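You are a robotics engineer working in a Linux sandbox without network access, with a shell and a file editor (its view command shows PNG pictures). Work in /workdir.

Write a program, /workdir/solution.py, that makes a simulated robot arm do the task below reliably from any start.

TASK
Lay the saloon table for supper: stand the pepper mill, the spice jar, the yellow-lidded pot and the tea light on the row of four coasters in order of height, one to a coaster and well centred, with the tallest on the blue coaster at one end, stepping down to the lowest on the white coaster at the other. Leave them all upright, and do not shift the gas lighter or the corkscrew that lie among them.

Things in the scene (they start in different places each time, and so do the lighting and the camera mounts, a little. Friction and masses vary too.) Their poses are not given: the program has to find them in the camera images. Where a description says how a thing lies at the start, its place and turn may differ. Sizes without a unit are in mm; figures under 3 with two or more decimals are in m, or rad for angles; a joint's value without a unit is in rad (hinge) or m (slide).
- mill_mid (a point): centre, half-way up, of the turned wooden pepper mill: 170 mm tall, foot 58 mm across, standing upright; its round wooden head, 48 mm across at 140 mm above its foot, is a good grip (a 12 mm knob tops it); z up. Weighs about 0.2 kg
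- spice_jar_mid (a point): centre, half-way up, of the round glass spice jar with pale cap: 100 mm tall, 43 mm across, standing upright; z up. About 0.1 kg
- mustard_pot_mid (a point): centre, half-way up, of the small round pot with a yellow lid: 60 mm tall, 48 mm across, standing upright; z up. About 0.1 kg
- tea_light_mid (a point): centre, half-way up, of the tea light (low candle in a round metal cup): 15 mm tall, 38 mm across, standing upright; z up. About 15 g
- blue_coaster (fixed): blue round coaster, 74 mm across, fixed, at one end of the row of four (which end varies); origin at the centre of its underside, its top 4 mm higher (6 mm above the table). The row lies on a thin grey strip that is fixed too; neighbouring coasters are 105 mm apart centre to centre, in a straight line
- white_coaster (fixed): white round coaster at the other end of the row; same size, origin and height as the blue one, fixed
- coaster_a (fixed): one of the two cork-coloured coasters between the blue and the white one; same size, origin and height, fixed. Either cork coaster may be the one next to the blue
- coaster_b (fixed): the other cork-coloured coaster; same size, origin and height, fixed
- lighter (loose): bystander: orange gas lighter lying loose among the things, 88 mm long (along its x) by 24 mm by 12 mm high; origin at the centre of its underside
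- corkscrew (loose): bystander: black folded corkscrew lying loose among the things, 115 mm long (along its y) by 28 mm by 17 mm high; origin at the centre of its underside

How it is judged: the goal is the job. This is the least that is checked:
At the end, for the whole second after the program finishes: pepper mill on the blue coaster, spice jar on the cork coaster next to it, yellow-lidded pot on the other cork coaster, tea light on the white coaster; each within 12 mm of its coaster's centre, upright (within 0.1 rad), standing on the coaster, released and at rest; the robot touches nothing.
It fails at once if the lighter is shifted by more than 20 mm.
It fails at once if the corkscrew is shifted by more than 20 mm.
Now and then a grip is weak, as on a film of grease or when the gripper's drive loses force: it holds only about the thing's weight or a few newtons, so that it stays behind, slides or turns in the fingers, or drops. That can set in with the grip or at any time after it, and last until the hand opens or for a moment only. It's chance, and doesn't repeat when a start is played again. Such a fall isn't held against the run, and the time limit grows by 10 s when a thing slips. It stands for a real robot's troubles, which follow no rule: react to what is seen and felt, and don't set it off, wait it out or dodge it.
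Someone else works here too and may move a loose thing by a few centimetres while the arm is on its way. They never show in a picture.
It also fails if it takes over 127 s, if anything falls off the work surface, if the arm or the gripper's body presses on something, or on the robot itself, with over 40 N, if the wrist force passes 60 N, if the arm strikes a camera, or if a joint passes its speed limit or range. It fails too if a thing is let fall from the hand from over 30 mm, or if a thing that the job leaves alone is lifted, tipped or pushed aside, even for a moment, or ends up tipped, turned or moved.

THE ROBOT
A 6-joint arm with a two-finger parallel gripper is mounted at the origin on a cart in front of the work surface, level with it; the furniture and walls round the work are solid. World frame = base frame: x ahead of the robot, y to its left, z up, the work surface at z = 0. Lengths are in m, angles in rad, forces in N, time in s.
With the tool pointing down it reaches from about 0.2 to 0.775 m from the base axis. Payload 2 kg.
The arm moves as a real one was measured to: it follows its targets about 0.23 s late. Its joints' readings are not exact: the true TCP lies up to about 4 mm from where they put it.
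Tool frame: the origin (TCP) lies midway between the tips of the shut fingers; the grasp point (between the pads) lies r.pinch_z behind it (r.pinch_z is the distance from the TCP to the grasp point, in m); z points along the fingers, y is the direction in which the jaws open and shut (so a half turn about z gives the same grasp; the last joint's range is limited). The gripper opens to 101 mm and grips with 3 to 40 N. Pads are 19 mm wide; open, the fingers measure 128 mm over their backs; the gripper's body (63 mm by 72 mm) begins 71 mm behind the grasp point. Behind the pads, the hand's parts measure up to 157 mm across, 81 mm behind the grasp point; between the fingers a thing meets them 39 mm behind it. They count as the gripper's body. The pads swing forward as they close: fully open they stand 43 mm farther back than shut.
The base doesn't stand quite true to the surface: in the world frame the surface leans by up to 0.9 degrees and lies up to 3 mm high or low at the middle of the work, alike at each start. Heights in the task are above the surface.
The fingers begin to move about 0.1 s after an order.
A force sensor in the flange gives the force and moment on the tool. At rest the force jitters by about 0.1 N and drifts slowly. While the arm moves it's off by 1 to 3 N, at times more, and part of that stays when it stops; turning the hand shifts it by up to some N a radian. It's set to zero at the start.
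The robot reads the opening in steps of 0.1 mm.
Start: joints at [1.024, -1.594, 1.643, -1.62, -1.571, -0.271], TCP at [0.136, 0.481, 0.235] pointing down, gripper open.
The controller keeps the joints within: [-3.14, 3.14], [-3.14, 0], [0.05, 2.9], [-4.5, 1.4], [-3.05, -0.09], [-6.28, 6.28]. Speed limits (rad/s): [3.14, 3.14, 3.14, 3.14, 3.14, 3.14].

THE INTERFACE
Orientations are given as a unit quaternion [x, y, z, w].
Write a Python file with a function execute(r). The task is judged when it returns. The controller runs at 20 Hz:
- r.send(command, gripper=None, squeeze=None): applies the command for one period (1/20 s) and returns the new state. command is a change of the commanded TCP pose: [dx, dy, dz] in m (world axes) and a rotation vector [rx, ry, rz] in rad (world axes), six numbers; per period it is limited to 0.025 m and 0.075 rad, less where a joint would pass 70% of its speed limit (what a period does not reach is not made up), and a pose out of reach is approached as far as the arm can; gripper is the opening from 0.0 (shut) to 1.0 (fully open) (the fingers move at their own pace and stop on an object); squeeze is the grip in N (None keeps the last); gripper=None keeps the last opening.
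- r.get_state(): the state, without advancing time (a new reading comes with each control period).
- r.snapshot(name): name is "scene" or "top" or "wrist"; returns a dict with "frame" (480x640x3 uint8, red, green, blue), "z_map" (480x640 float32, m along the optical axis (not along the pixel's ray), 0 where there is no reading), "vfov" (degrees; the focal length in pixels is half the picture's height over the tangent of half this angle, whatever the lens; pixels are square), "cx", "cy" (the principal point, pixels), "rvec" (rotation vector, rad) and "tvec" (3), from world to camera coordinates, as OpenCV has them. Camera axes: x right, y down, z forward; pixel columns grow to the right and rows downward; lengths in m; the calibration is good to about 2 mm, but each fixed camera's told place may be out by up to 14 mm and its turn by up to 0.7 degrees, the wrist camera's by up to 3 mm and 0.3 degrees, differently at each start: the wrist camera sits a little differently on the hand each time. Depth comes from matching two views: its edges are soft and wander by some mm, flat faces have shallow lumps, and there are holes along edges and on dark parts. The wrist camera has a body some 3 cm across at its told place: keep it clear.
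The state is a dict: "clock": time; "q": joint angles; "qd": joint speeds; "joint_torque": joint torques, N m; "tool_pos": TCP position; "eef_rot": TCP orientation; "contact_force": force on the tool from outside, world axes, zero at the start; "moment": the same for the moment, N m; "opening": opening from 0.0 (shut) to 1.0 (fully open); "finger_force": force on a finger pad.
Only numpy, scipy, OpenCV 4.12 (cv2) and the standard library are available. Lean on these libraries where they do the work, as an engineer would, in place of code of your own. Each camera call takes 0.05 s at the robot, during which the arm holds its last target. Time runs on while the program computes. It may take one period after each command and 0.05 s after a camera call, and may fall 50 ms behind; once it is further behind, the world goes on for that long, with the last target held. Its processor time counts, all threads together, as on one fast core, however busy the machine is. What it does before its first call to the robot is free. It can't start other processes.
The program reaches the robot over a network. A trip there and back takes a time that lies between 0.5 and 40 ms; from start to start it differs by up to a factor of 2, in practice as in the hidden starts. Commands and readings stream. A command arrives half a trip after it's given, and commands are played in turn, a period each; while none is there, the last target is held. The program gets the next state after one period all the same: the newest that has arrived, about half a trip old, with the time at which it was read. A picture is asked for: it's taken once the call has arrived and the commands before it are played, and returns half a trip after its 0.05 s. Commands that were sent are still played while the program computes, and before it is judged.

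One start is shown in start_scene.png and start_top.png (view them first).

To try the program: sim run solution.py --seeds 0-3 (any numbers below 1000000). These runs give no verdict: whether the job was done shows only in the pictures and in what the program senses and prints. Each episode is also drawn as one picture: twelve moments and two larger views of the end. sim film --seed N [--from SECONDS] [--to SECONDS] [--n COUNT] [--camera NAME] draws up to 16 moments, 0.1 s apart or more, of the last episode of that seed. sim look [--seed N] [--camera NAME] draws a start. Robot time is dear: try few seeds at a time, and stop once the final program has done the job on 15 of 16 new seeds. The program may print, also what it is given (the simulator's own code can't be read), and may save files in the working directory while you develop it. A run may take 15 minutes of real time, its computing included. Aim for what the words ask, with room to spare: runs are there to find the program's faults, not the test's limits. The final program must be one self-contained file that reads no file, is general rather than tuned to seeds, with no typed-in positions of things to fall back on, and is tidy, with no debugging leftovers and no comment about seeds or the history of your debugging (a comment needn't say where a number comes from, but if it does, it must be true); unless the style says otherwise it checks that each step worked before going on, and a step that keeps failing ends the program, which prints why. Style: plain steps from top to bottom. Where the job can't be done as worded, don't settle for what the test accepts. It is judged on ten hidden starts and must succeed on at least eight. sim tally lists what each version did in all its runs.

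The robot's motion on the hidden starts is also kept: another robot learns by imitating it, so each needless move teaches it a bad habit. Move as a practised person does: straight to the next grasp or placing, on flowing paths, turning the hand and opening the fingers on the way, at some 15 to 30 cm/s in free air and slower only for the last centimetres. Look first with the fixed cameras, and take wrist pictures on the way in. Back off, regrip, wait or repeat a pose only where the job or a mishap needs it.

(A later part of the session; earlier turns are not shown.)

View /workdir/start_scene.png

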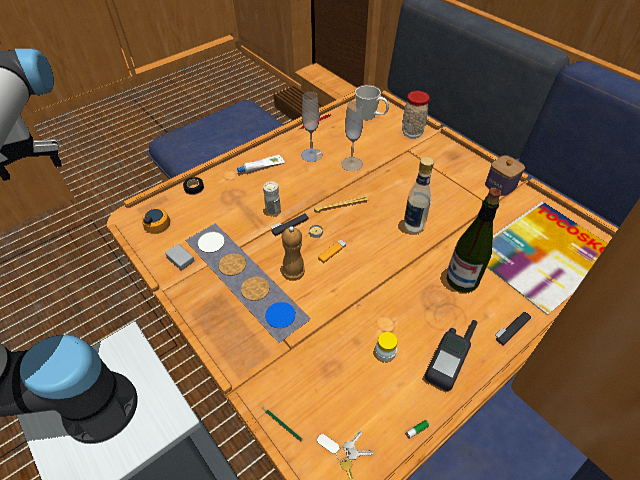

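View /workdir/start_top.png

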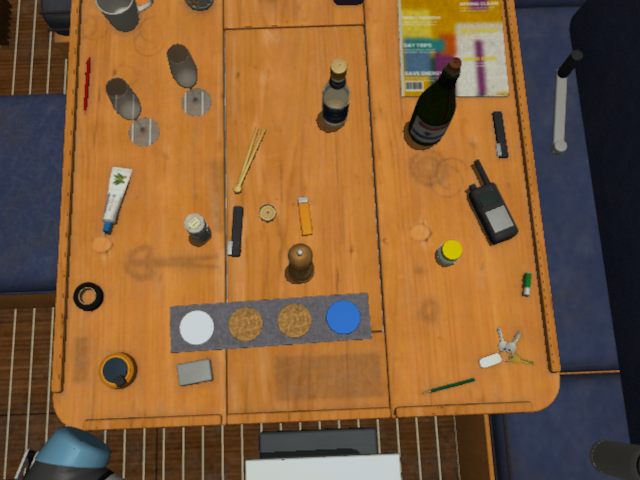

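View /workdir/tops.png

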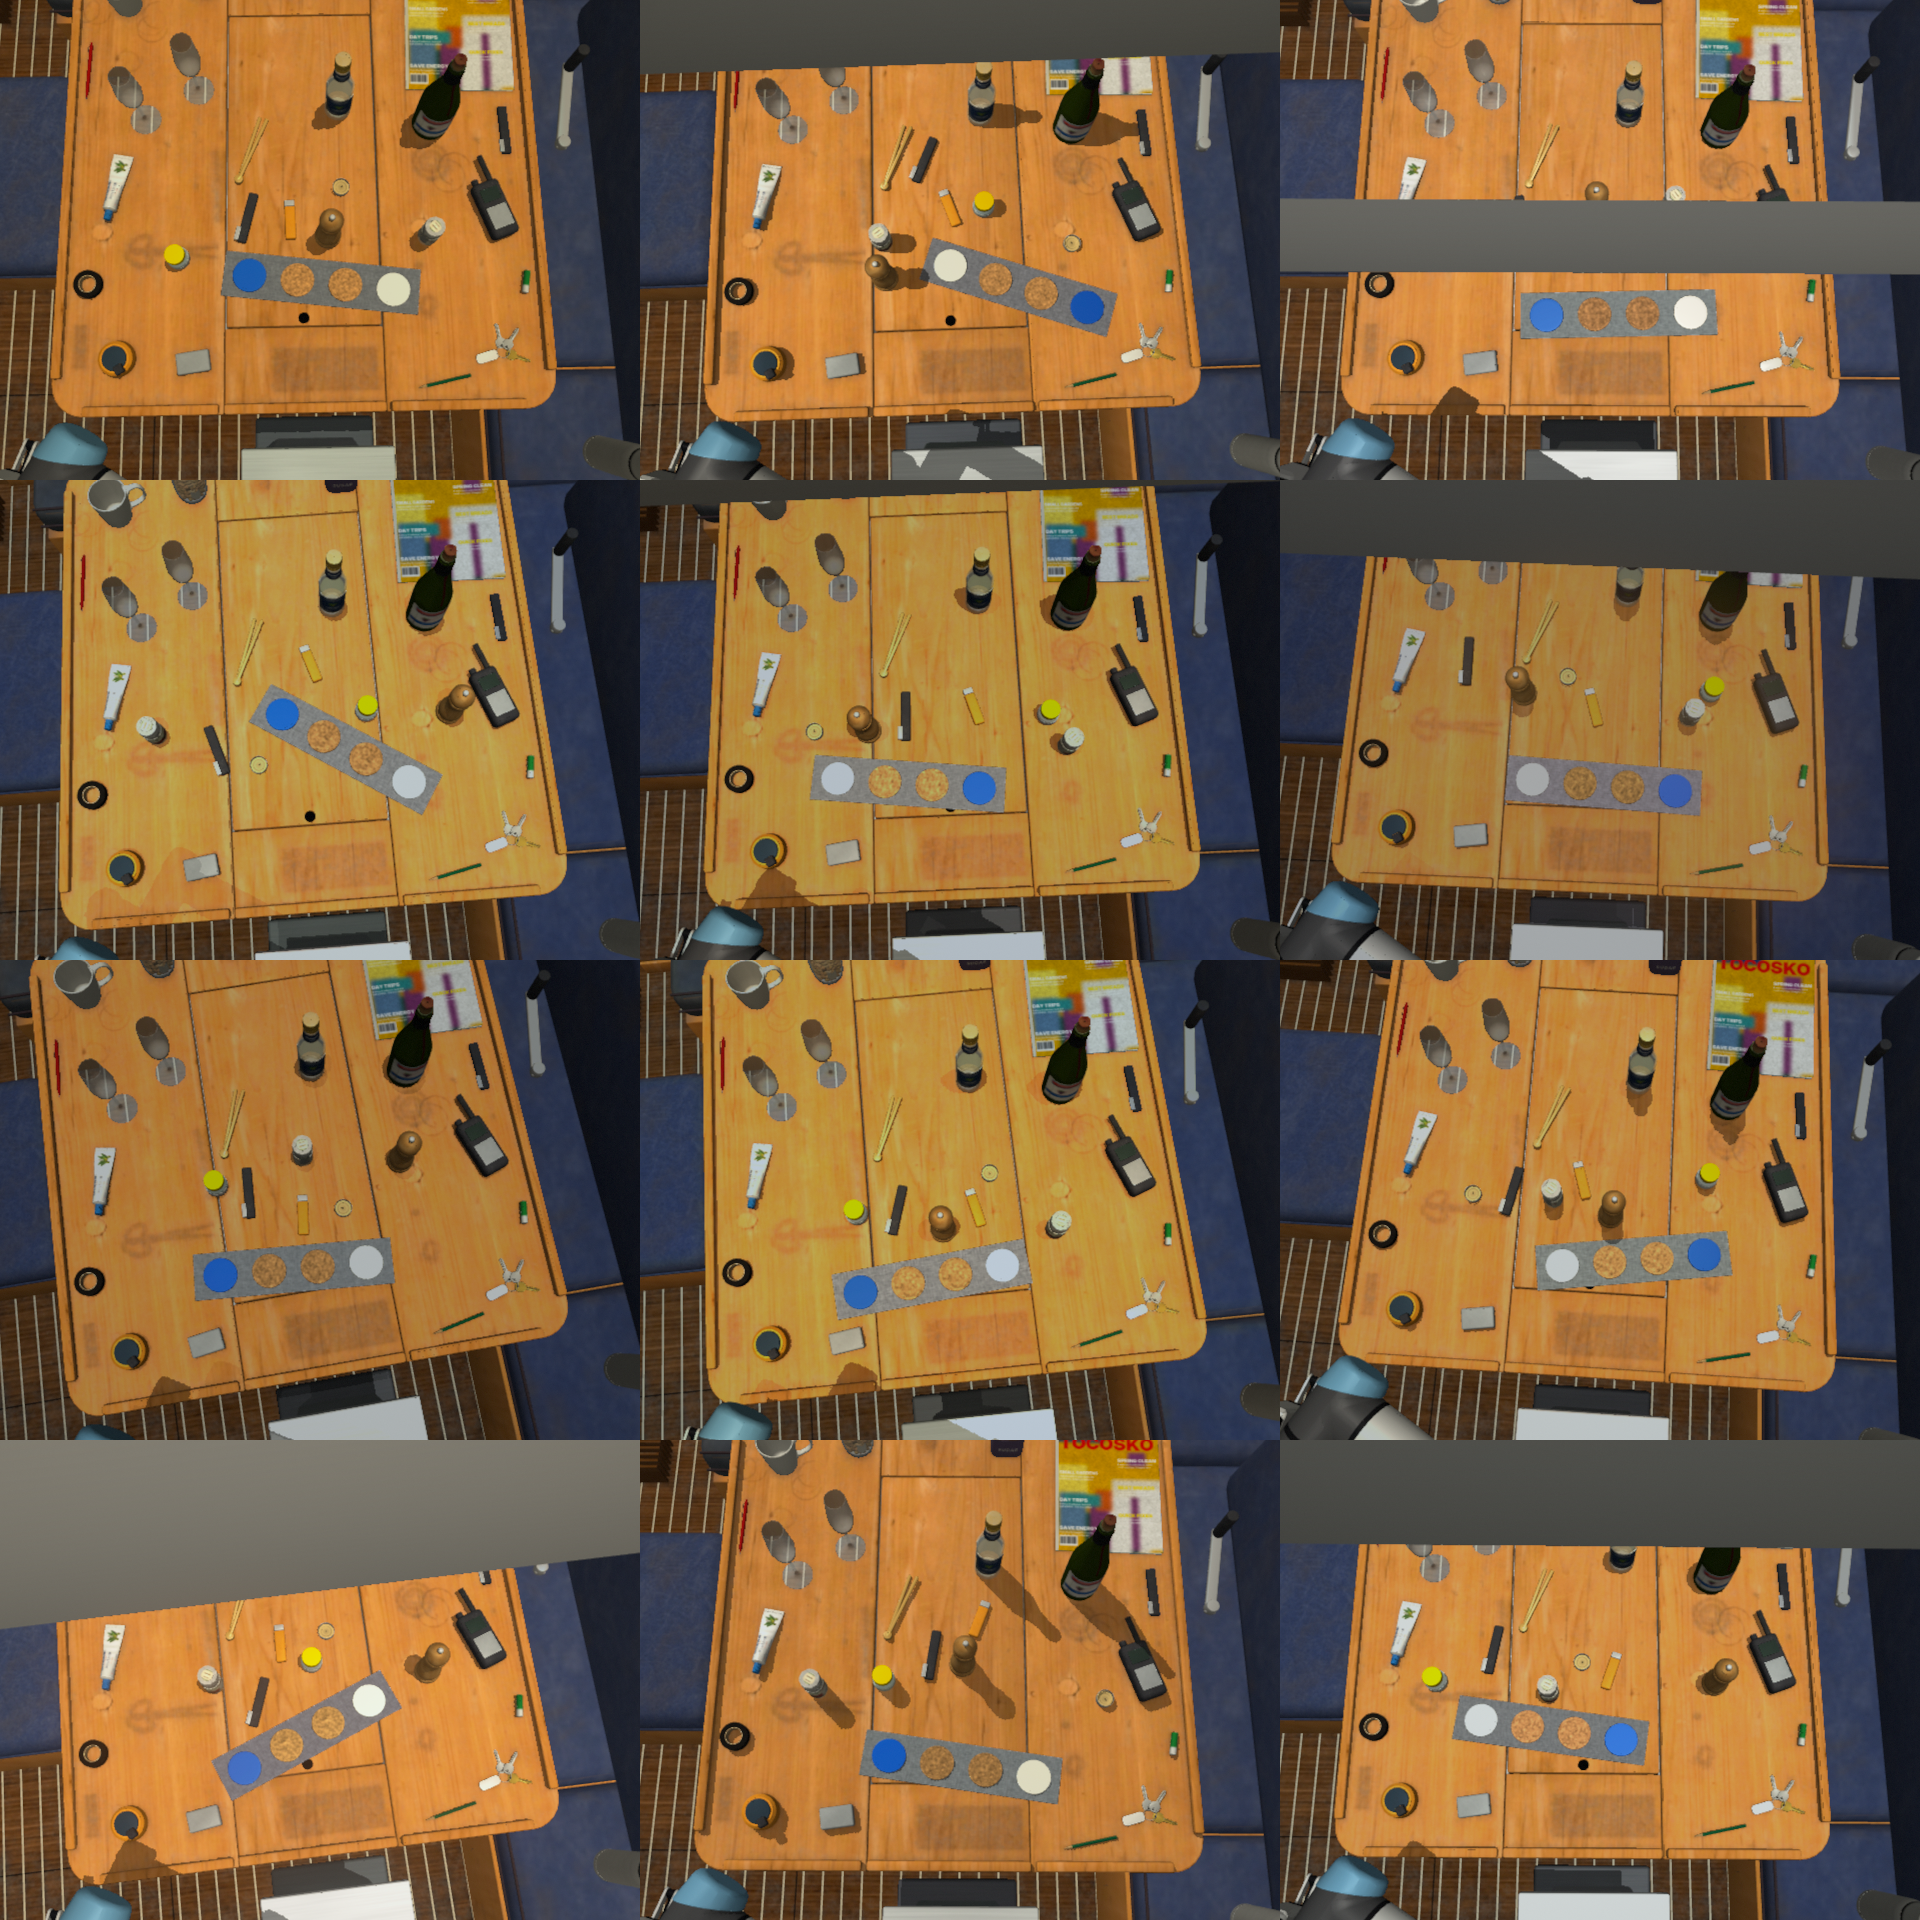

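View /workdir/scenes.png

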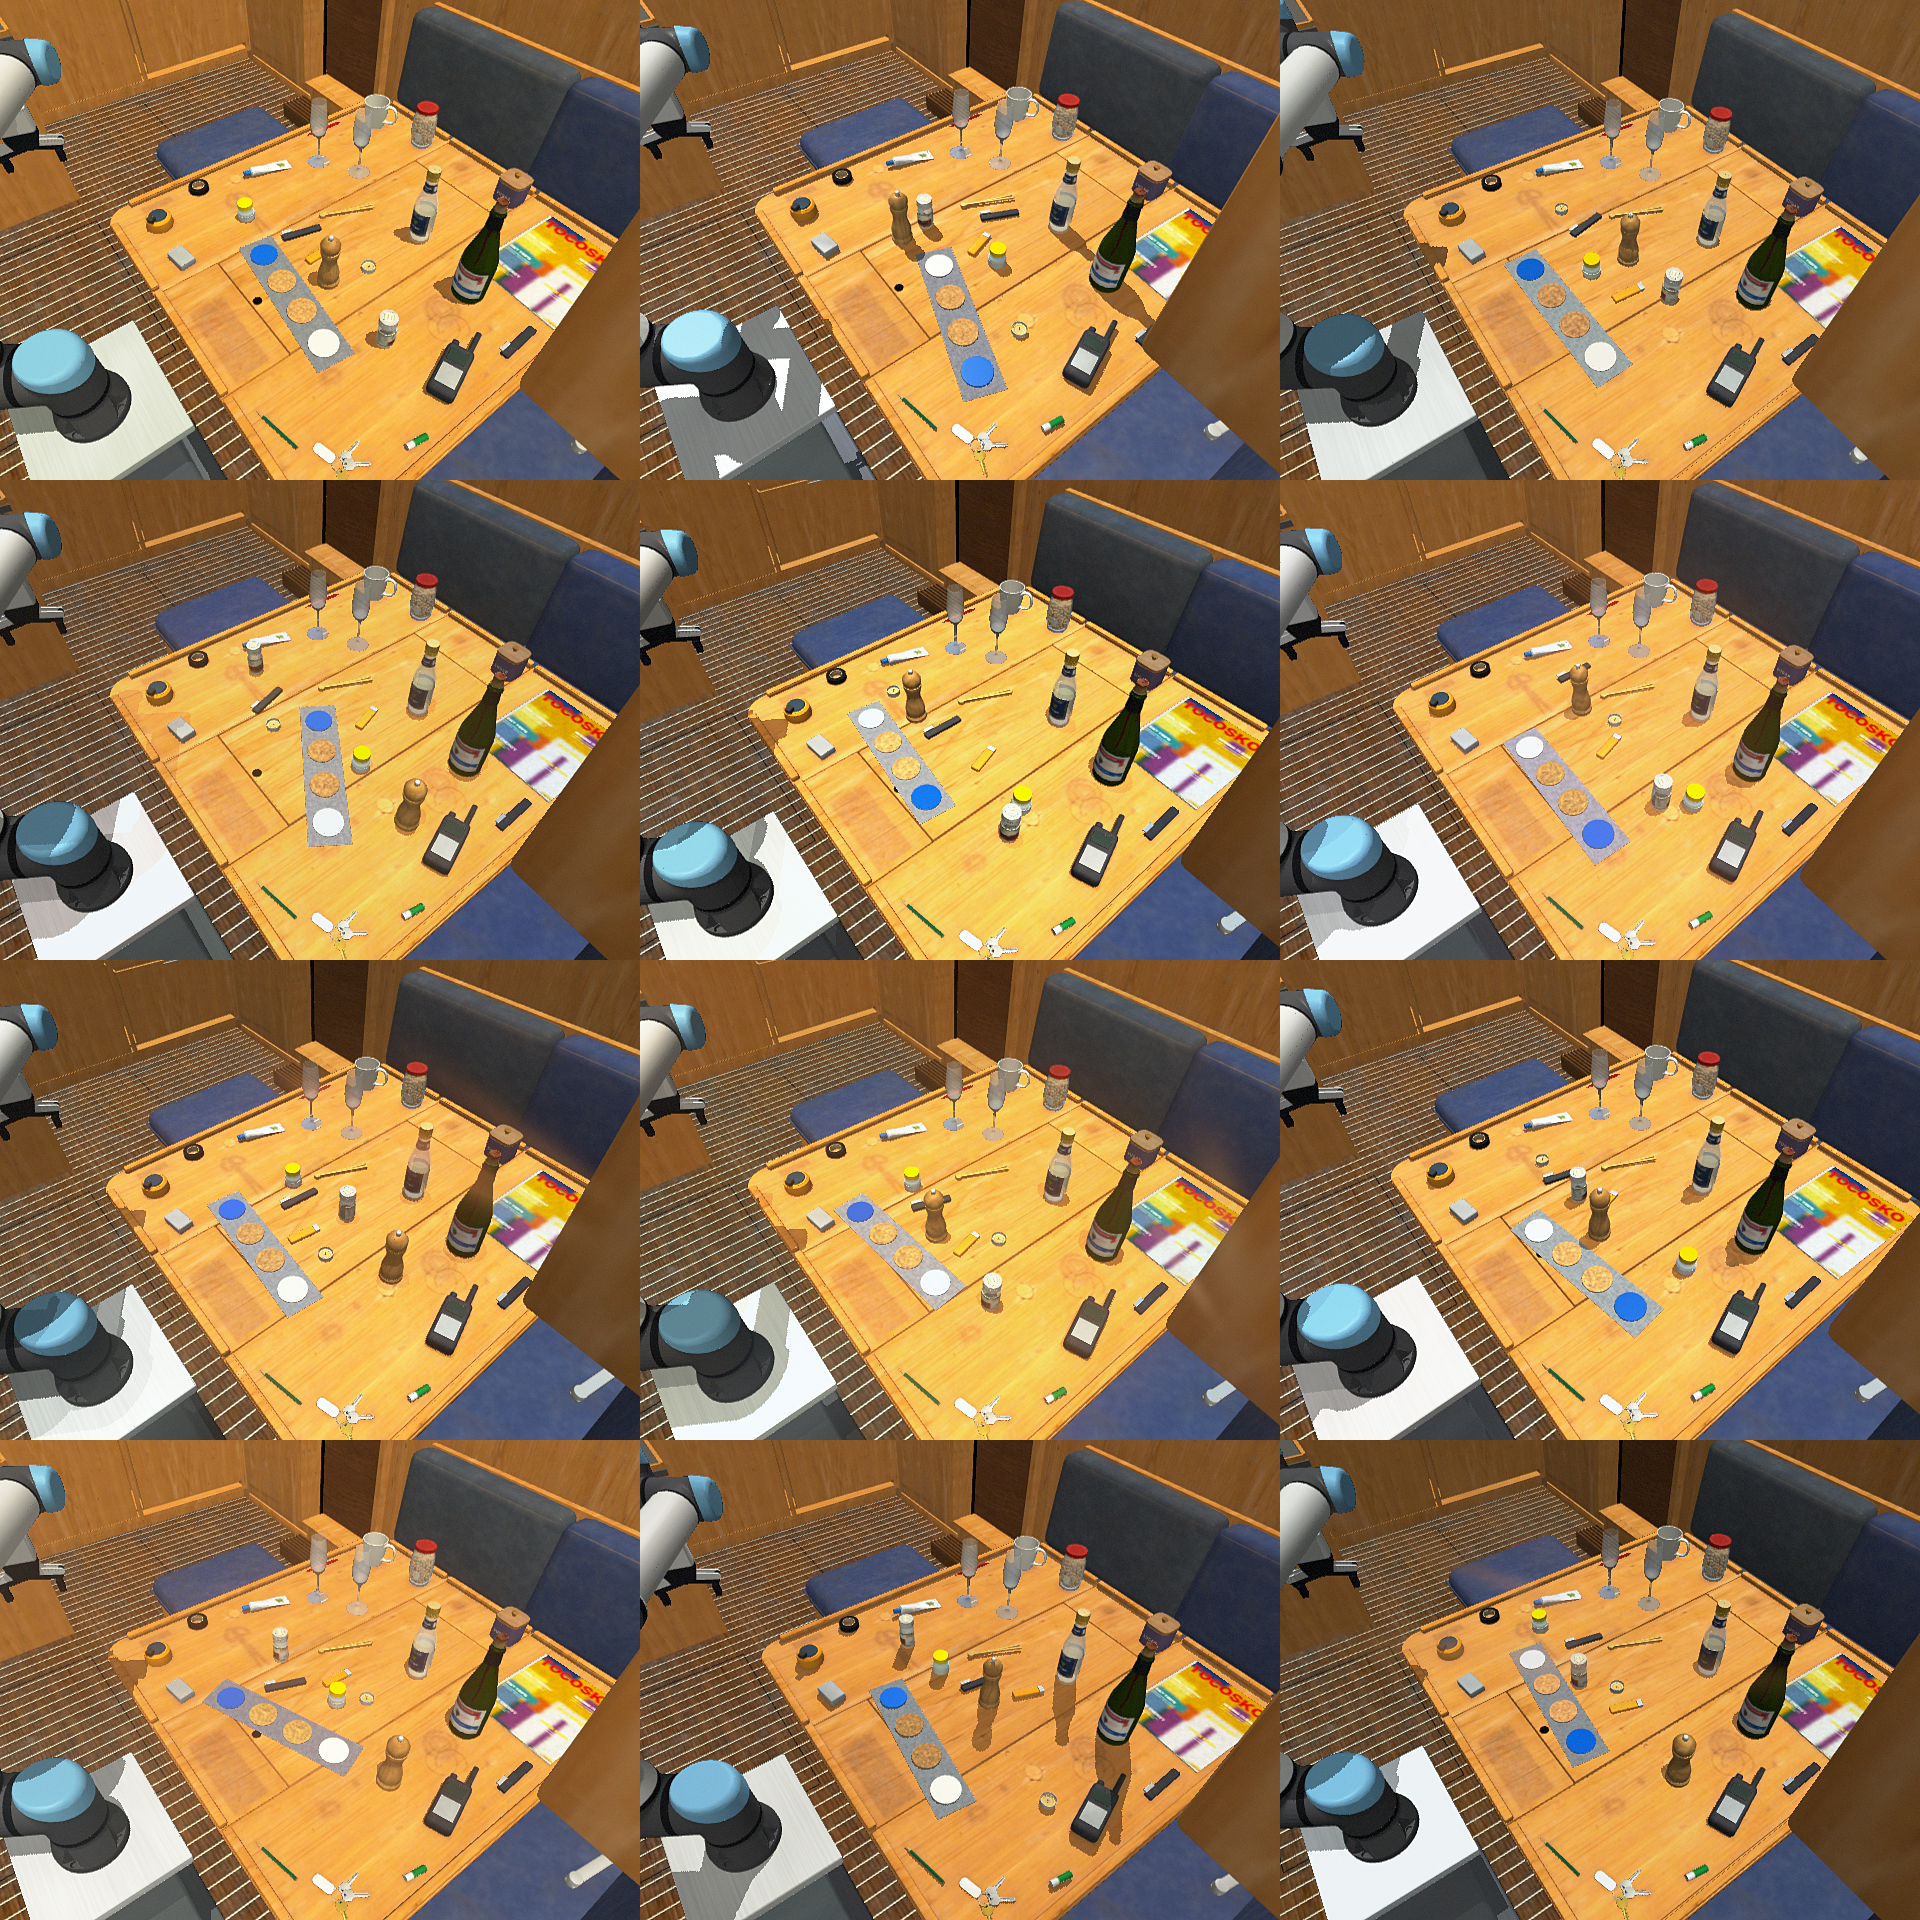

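```bash
cd /workdir; cat > v2.py <<'E'
import pickle,numpy as np,cv2,sys
def cloud(s):
    Rm=cv2.Rodrigues(s['rvec'])[0];C=-Rm.T@s['tvec']
    f=240/np.tan(np.radians(s['vfov']/2));v,u=np.mgrid[:480,:640];z=s['z_map']
    return np.stack([(u-s['cx'])/f*z,(v-s['cy'])/f*z,z],-1)@Rm+C, z>0
rows=[]
for sd in (0,5,12):
  d=pickle.load(open(f'data/seed{sd}.pkl','rb'))
  for n in ('top','scene'):
    s=d[n];P,ok=cloud(s)
    m=ok&(P[...,0]>.25)&(P[...,0]<.85)&(abs(P[...,1])<.42)&(abs(P[...,2])<.04)
    Q=P[m];A=np.c_[Q[:,:2]-[.5,0],np.ones(len(Q))];k=np.ones(len(Q),bool)
    for t in(.01,.005,.003,.003):
        c=np.linalg.lstsq(A[k],Q[k,2],rcond=None)[0];k=abs(A@c-Q[:,2])<t
    print(sd,n,c,np.std((A@c-Q[:,2])[k]),k.mean())
    h=P[...,2]-(P[...,:2]-[.5,0])@c[:2]-c[2]
    hh=cv2.applyColorMap(np.clip((h+.005)/.025*255,0,255).astype('u1'),cv2.COLORMAP_TURBO);hh[~ok]=0
    sl=np.s_[140:360,80:540] if n=='top' else np.s_[160:380,110:570]
    rows.append(cv2.resize(np.hstack([s['frame'][...,::-1][sl],hh[sl]]),None,fx=2,fy=2,interpolation=cv2.INTER_CUBIC))
cv2.imwrite('o.png',np.vstack(rows[:4]))
E
python3 v2.py
```

View /workdir/o.png

```text
0 top [-0.01134533  0.00030755  0.000181  ] 0.0016549640974109644 0.5480562251386285
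0 scene [-0.01557191  0.00891728  0.00533494] 0.0015605820255398194 0.7013697737674479
5 top [-0.01079881  0.00018595 -0.01170782] 0.0016601320503277462 0.5439957624478096
5 scene [-0.01284669 -0.00462324 -0.00885921] 0.0015675631525310478 0.695293638102405
12 top [-0.00346996  0.00574303 -0.00957361] 0.0016540922604101934 0.539774265425543
12 scene [-0.00227147 -0.00567267 -0.00994677] 0.0015754091298498887 0.6919874964115977
```

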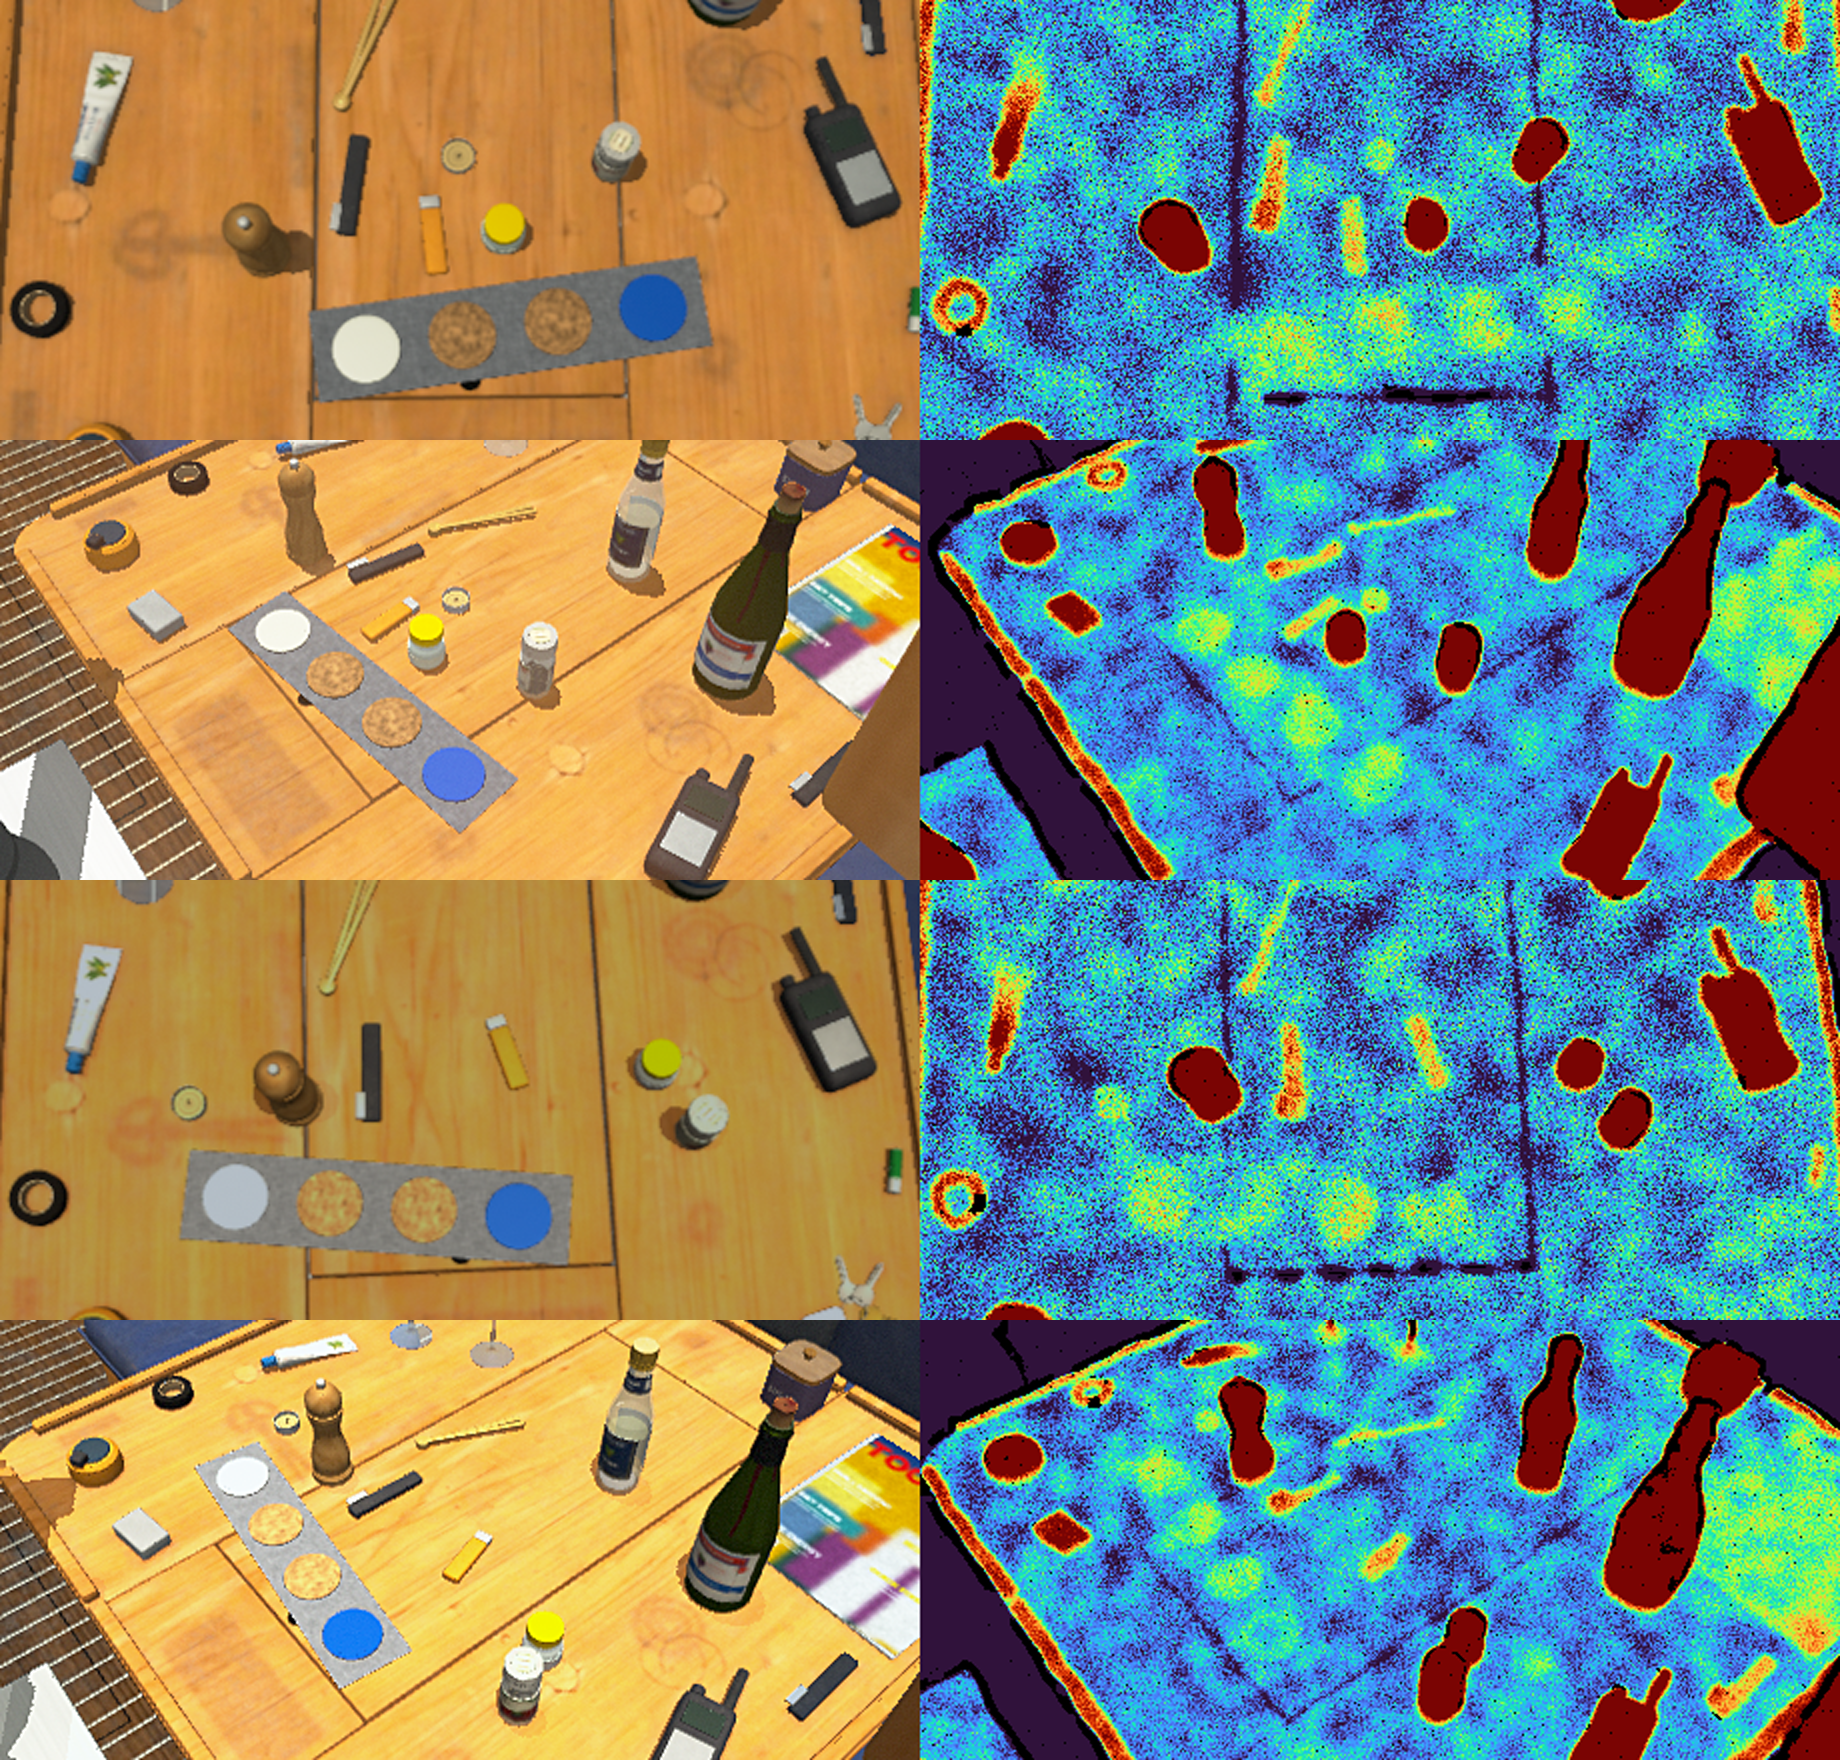

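```bash
cd /workdir; cat > exp1.py <<'E'
import numpy as np, pickle, time
def execute(r):
    log=[];pics=[]
    cmd=r.get_state()['tool_pos'].copy()
    def step(p,g=None):
        nonlocal cmd
        s=r.send(np.r_[p-cmd,0,0,0],gripper=g);cmd=p.copy();log.append((cmd.copy(),g,s))
    def pic(tag,n='wrist'):
        a=r.get_state();s=r.snapshot(n);pics.append((tag,a,s,r.get_state()))
    def go(p,T,snap=0,g=None):
        a=cmd.copy();n=int(T*20)
        for i in range(1,n+1):
            u=i/n;step(a+(np.array(p)-a)*(3*u*u-2*u**3),g)
            if snap and i%snap==0: pic('mv')
    go([.5,.28,.27],2.2)
    go([.5,.28,.27],.6);pic('static')
    go([.52,-.05,.22],2,snap=10)
    go([.52,-.05,.22],.6);pic('static')
    for g in(.8,.65,.48,.38,.2,0):
        go(cmd,.7,g=g);pic('g');
        if g in(.65,.38): pic('gs','scene')
    go([.6,.045,.10],1.2,g=.65,snap=12);go(cmd,.6);pic('static');pic('gs','scene')
    pickle.dump((log,pics),open('/workdir/data/exp1.pkl','wb'))
E
sim run exp1.py --seeds 0; cat > v3.py <<'E'
import pickle,numpy as np,cv2
from scipy.spatial.transform import Rotation as R
np.set_printoptions(precision=4,suppress=True,linewidth=200)
log,pics=pickle.load(open('data/exp1.pkl','rb'))
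for c,g,s in log[:58:2]+log[100:135]: print(round(s['clock'],3),c,s['tool_pos'],g,round(s['opening'],3),s['contact_force'],round(s['finger_force'],2))
ims=[]
for t,a,s,b in pics:
    Rm=cv2.Rodrigues(s['rvec'])[0];C=-Rm.T@s['tvec']
    T=R.from_quat(a['eef_rot']).as_matrix()
    print(t,a['clock'],b['clock'],T.T@(C-a['tool_pos']),T.T@(C-b['tool_pos']),a['opening'])
    ims.append(s['frame'][...,::-1])
while len(ims)%4: ims.append(ims[0]*0)
cv2.imwrite('o.png',cv2.resize(np.vstack([np.hstack(ims[i:i+4]) for i in range(0,len(ims),4)]),None,fx=.75,fy=.75,interpolation=cv2.INTER_AREA))
E
python3 v3.py
```

View /workdir/o.png

```text
seed 0: ran (14.12 s)
  peaks (forces smoothed over 0.04 s; joint_speed as a share of its limit): {'wrist_N': 0.92, 'joint_speed': 0.17}
seed 0 drawn, picture: /workdir/pics/film_15_0.png
1 run
0.042 [0.1367 0.4808 0.235 ] [0.1361 0.4811 0.235 ] None 1.0 [ 0.2764 -0.2258  0.0371] 0.0
0.142 [0.141  0.4784 0.2355] [0.1363 0.481  0.235 ] None 1.0 [0.1342 0.2563 0.1032] 0.0
0.242 [0.1492 0.4739 0.2362] [0.1374 0.4804 0.2351] None 1.0 [-0.6967  0.3114 -0.3063] 0.0
0.342 [0.1608 0.4674 0.2374] [0.1411 0.4784 0.2355] None 1.0 [-1.2424  0.9238  0.3382] 0.0
0.442 [0.1756 0.4593 0.2388] [0.1479 0.4747 0.2361] None 1.0 [-0.8507  0.0464  0.4824] 0.0
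0.542 [0.193  0.4497 0.2405] [0.158  0.4693 0.2371] None 1.0 [-1.29    0.511  -1.6325] 0.0
0.642 [0.2127 0.4388 0.2424] [0.1712 0.4621 0.2384] None 1.0 [-1.0809  1.8315  0.3212] 0.0
0.742 [0.2342 0.4269 0.2444] [0.1872 0.4535 0.2399] None 1.0 [-2.6362 -0.2504 -0.396 ] 0.0
0.842 [0.2571 0.4142 0.2466] [0.2056 0.4435 0.2417] None 1.0 [-0.8079 -0.4667 -0.1   ] 0.0
0.942 [0.2811 0.401  0.2489] [0.226  0.4325 0.2436] None 1.0 [-1.3379 -1.1338 -1.1825] 0.0
1.042 [0.3057 0.3874 0.2513] [0.248  0.4205 0.2457] None 1.0 [-0.1706  1.1906  0.6779] 0.0
1.142 [0.3305 0.3737 0.2537] [0.2712 0.4078 0.248 ] None 1.0 [-0.1356  1.2064  0.0122] 0.0
1.242 [0.3551 0.3601 0.2561] [0.2952 0.3947 0.2503] None 1.0 [-1.5055  1.3081 -0.339 ] 0.0
1.342 [0.379  0.3469 0.2584] [0.3196 0.3813 0.2527] None 1.0 [-1.1039  0.9942 -2.1217] 0.0
1.442 [0.402  0.3342 0.2606] [0.3439 0.3679 0.255 ] None 1.0 [-0.1916 -1.3023 -0.4867] 0.0
1.542 [0.4235 0.3223 0.2626] [0.3678 0.3546 0.2574] None 1.0 [-0.7928  1.5255 -0.2586] 0.0
1.642 [0.4431 0.3114 0.2645] [0.3909 0.3418 0.2596] None 1.0 [0.5653 0.2846 2.1611] 0.0
1.742 [0.4606 0.3018 0.2662] [0.4127 0.3296 0.2617] None 1.0 [0.2805 0.6923 0.1845] 0.0
1.842 [0.4753 0.2936 0.2676] [0.4329 0.3183 0.2637] None 1.0 [ 0.1292  0.1502 -0.4269] 0.0
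1.942 [0.487  0.2872 0.2687] [0.451  0.308  0.2654] None 1.0 [ 1.4686  0.0616 -0.5227] 0.0
2.042 [0.4952 0.2827 0.2695] [0.4666 0.2992 0.2669] None 1.0 [ 1.0102  0.3545 -0.4744] 0.0
2.142 [0.4994 0.2803 0.2699] [0.4794 0.2919 0.2681] None 1.0 [-0.6563  1.0314  0.0517] 0.0
2.242 [0.5  0.28 0.27] [0.4889 0.2865 0.2689] None 1.0 [ 0.1366 -0.4896  0.1928] 0.0
2.342 [0.5  0.28 0.27] [0.4947 0.2831 0.2695] None 1.0 [ 0.3998  0.5789 -0.3121] 0.0
2.442 [0.5  0.28 0.27] [0.4977 0.2814 0.2697] None 1.0 [-0.3392  0.6419 -0.5948] 0.0
2.542 [0.5  0.28 0.27] [0.499  0.2806 0.2699] None 1.0 [-0.7813  0.0513 -0.313 ] 0.0
2.642 [0.5  0.28 0.27] [0.4996 0.2802 0.2699] None 1.0 [-0.1717  0.3207 -0.5177] 0.0
2.742 [0.5  0.28 0.27] [0.4998 0.2801 0.27  ] None 1.0 [-0.2087  0.2286 -0.5617] 0.0
2.925 [0.5    0.2794 0.2699] [0.5  0.28 0.27] None 1.0 [ 0.0768  0.1206 -0.427 ] 0.0
5.458 [ 0.52 -0.05  0.22] [ 0.5199 -0.0488  0.2202] None 1.0 [-0.4144 -0.0804  0.0719] 0.0
5.508 [ 0.52 -0.05  0.22] [ 0.52   -0.0492  0.2201] None 1.0 [-0.1948  0.1056  0.0982] 0.0
5.558 [ 0.52 -0.05  0.22] [ 0.52   -0.0495  0.2201] None 1.0 [0.1233 0.3119 0.1641] 0.0
5.608 [ 0.52 -0.05  0.22] [ 0.52   -0.0497  0.22  ] None 1.0 [0.0319 0.5688 0.1183] 0.0
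5.658 [ 0.52 -0.05  0.22] [ 0.52   -0.0498  0.22  ] None 1.0 [ 0.1972  0.4259 -0.1587] 0.0
5.708 [ 0.52 -0.05  0.22] [ 0.52   -0.0499  0.22  ] None 1.0 [0.0524 0.184  0.0444] 0.0
5.758 [ 0.52 -0.05  0.22] [ 0.52   -0.0499  0.22  ] None 1.0 [ 0.0577  0.2559 -0.1849] 0.0
5.808 [ 0.52 -0.05  0.22] [ 0.52   -0.0499  0.22  ] None 1.0 [ 0.0704  0.7698 -0.2499] 0.0
5.933 [ 0.52 -0.05  0.22] [ 0.52 -0.05  0.22] 0.8 1.0 [ 0.0334  0.7266 -0.292 ] 0.0
5.983 [ 0.52 -0.05  0.22] [ 0.52 -0.05  0.22] 0.8 1.0 [-0.3005  0.3722 -0.0935] 0.0
6.033 [ 0.52 -0.05  0.22] [ 0.52 -0.05  0.22] 0.8 0.988 [ 0.018   0.4535 -0.1254] 0.0
6.083 [ 0.52 -0.05  0.22] [ 0.52 -0.05  0.22] 0.8 0.957 [-0.0208  0.5218 -0.2894] 0.0
6.133 [ 0.52 -0.05  0.22] [ 0.52 -0.05  0.22] 0.8 0.917 [-0.1812  0.3802 -0.12  ] 0.0
6.183 [ 0.52 -0.05  0.22] [ 0.52 -0.05  0.22] 0.8 0.868 [-0.1756  0.3822 -0.1255] 0.0
6.233 [ 0.52 -0.05  0.22] [ 0.52 -0.05  0.22] 0.8 0.813 [-0.1434  0.4123 -0.4139] 0.0
6.283 [ 0.52 -0.05  0.22] [ 0.52 -0.05  0.22] 0.8 0.801 [-0.4837  0.4946 -0.3796] 0.0
6.333 [ 0.52 -0.05  0.22] [ 0.52 -0.05  0.22] 0.8 0.801 [ 0.0285  0.3576 -0.2445] 0.0
6.383 [ 0.52 -0.05  0.22] [ 0.52 -0.05  0.22] 0.8 0.801 [-0.1254  0.5388 -0.2898] 0.0
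6.433 [ 0.52 -0.05  0.22] [ 0.52 -0.05  0.22] 0.8 0.801 [-0.1668  0.4065 -0.0467] 0.0
6.483 [ 0.52 -0.05  0.22] [ 0.52 -0.05  0.22] 0.8 0.801 [-0.1478  0.566  -0.1704] 0.0
6.533 [ 0.52 -0.05  0.22] [ 0.52 -0.05  0.22] 0.8 0.801 [-0.0379  0.3855  0.0484] 0.0
6.583 [ 0.52 -0.05  0.22] [ 0.52 -0.05  0.22] 0.8 0.801 [0.1147 0.5349 0.0363] 0.0
6.708 [ 0.52 -0.05  0.22] [ 0.52 -0.05  0.22] 0.65 0.801 [-0.4003  0.4905 -0.3817] 0.0
6.758 [ 0.52 -0.05  0.22] [ 0.52 -0.05  0.22] 0.65 0.801 [-0.0938  0.4527  0.0511] 0.0
6.808 [ 0.52 -0.05  0.22] [ 0.52 -0.05  0.22] 0.65 0.78 [ 0.1778  0.1921 -0.5355] 0.0
6.858 [ 0.52 -0.05  0.22] [ 0.52 -0.05  0.22] 0.65 0.719 [-0.3477  0.4267 -0.5691] 0.0
6.908 [ 0.52 -0.05  0.22] [ 0.52 -0.05  0.22] 0.65 0.659 [-0.3555  0.6654 -0.5124] 0.0
6.958 [ 0.52 -0.05  0.22] [ 0.52 -0.05  0.22] 0.65 0.65 [-0.1596  0.5764 -0.2945] 0.0
7.008 [ 0.52 -0.05  0.22] [ 0.52 -0.05  0.22] 0.65 0.65 [-0.0512  0.3205  0.0018] 0.0
7.058 [ 0.52 -0.05  0.22] [ 0.52 -0.05  0.22] 0.65 0.65 [ 0.0146  0.572  -0.2571] 0.0
7.108 [ 0.52 -0.05  0.22] [ 0.52 -0.05  0.22] 0.65 0.65 [-0.2928  0.6651 -0.3157] 0.0
7.158 [ 0.52 -0.05  0.22] [ 0.52 -0.05  0.22] 0.65 0.65 [-0.0702  0.6217 -0.0945] 0.0
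7.208 [ 0.52 -0.05  0.22] [ 0.52 -0.05  0.22] 0.65 0.65 [-0.3288  0.4083 -0.1501] 0.0
7.258 [ 0.52 -0.05  0.22] [ 0.52 -0.05  0.22] 0.65 0.65 [-0.322   0.3933 -0.133 ] 0.0
7.308 [ 0.52 -0.05  0.22] [ 0.52 -0.05  0.22] 0.65 0.65 [ 0.0855  0.5268 -0.2998] 0.0
static 2.7917 2.875 [ 0.0969  0.0159 -0.1721] [ 0.0969  0.0159 -0.1721] 1.0003174603174603
mv 3.375 3.4583 [ 0.0942  0.0169 -0.1716] [ 0.1038  0.0134 -0.1732] 1.0003174603174603
mv 3.9583 4.0417 [ 0.0915  0.0178 -0.1712] [ 0.1096  0.0114 -0.1741] 1.0003174603174603
mv 4.5417 4.625 [ 0.0917  0.0177 -0.1712] [ 0.1088  0.0118 -0.174 ] 1.0003174603174603
mv 5.125 5.2083 [ 0.0947  0.0167 -0.1717] [ 0.1012  0.0145 -0.1728] 1.0003174603174603
static 5.8083 5.8833 [ 0.0969  0.0159 -0.1721] [ 0.0969  0.0159 -0.1721] 1.0003174603174603
g 6.5833 6.6583 [ 0.0969  0.0159 -0.1721] [ 0.0969  0.0159 -0.1721] 0.8005257936507937
g 7.3583 7.4333 [ 0.0969  0.0159 -0.1721] [ 0.0969  0.0159 -0.1721] 0.6496626984126984
gs 7.4333 7.5083 [-0.6722 -0.2239 -0.7408] [-0.6722 -0.2239 -0.7408] 0.6496626984126984
g 8.2083 8.2833 [ 0.0969  0.0159 -0.1721] [ 0.0969  0.0159 -0.1721] 0.4797718253968254
g 8.9833 9.0583 [ 0.0969  0.0159 -0.1721] [ 0.0969  0.0159 -0.1721] 0.38055555555555554
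gs 9.0583 9.1333 [-0.6722 -0.2239 -0.7408] [-0.6722 -0.2239 -0.7409] 0.38055555555555554
g 9.8333 9.9167 [ 0.0969  0.0159 -0.1721] [ 0.0969  0.0159 -0.1721] 0.19979166666666667
g 10.6167 10.7 [ 0.0969  0.0159 -0.1721] [ 0.0969  0.0159 -0.1721] -0.0
mv 11.3 11.3833 [ 0.0997  0.0172 -0.169 ] [ 0.0899  0.0127 -0.1795] 0.5857837301587301
mv 11.9833 12.0667 [ 0.0989  0.0168 -0.1699] [ 0.0929  0.0142 -0.1764] 0.6496626984126984
static 12.6667 12.7417 [ 0.0969  0.0159 -0.1721] [ 0.0969  0.0159 -0.1721] 0.6496626984126984
gs 12.7417 12.8167 [-0.7854 -0.275  -0.8608] [-0.7854 -0.275  -0.8608] 0.6496626984126984
```

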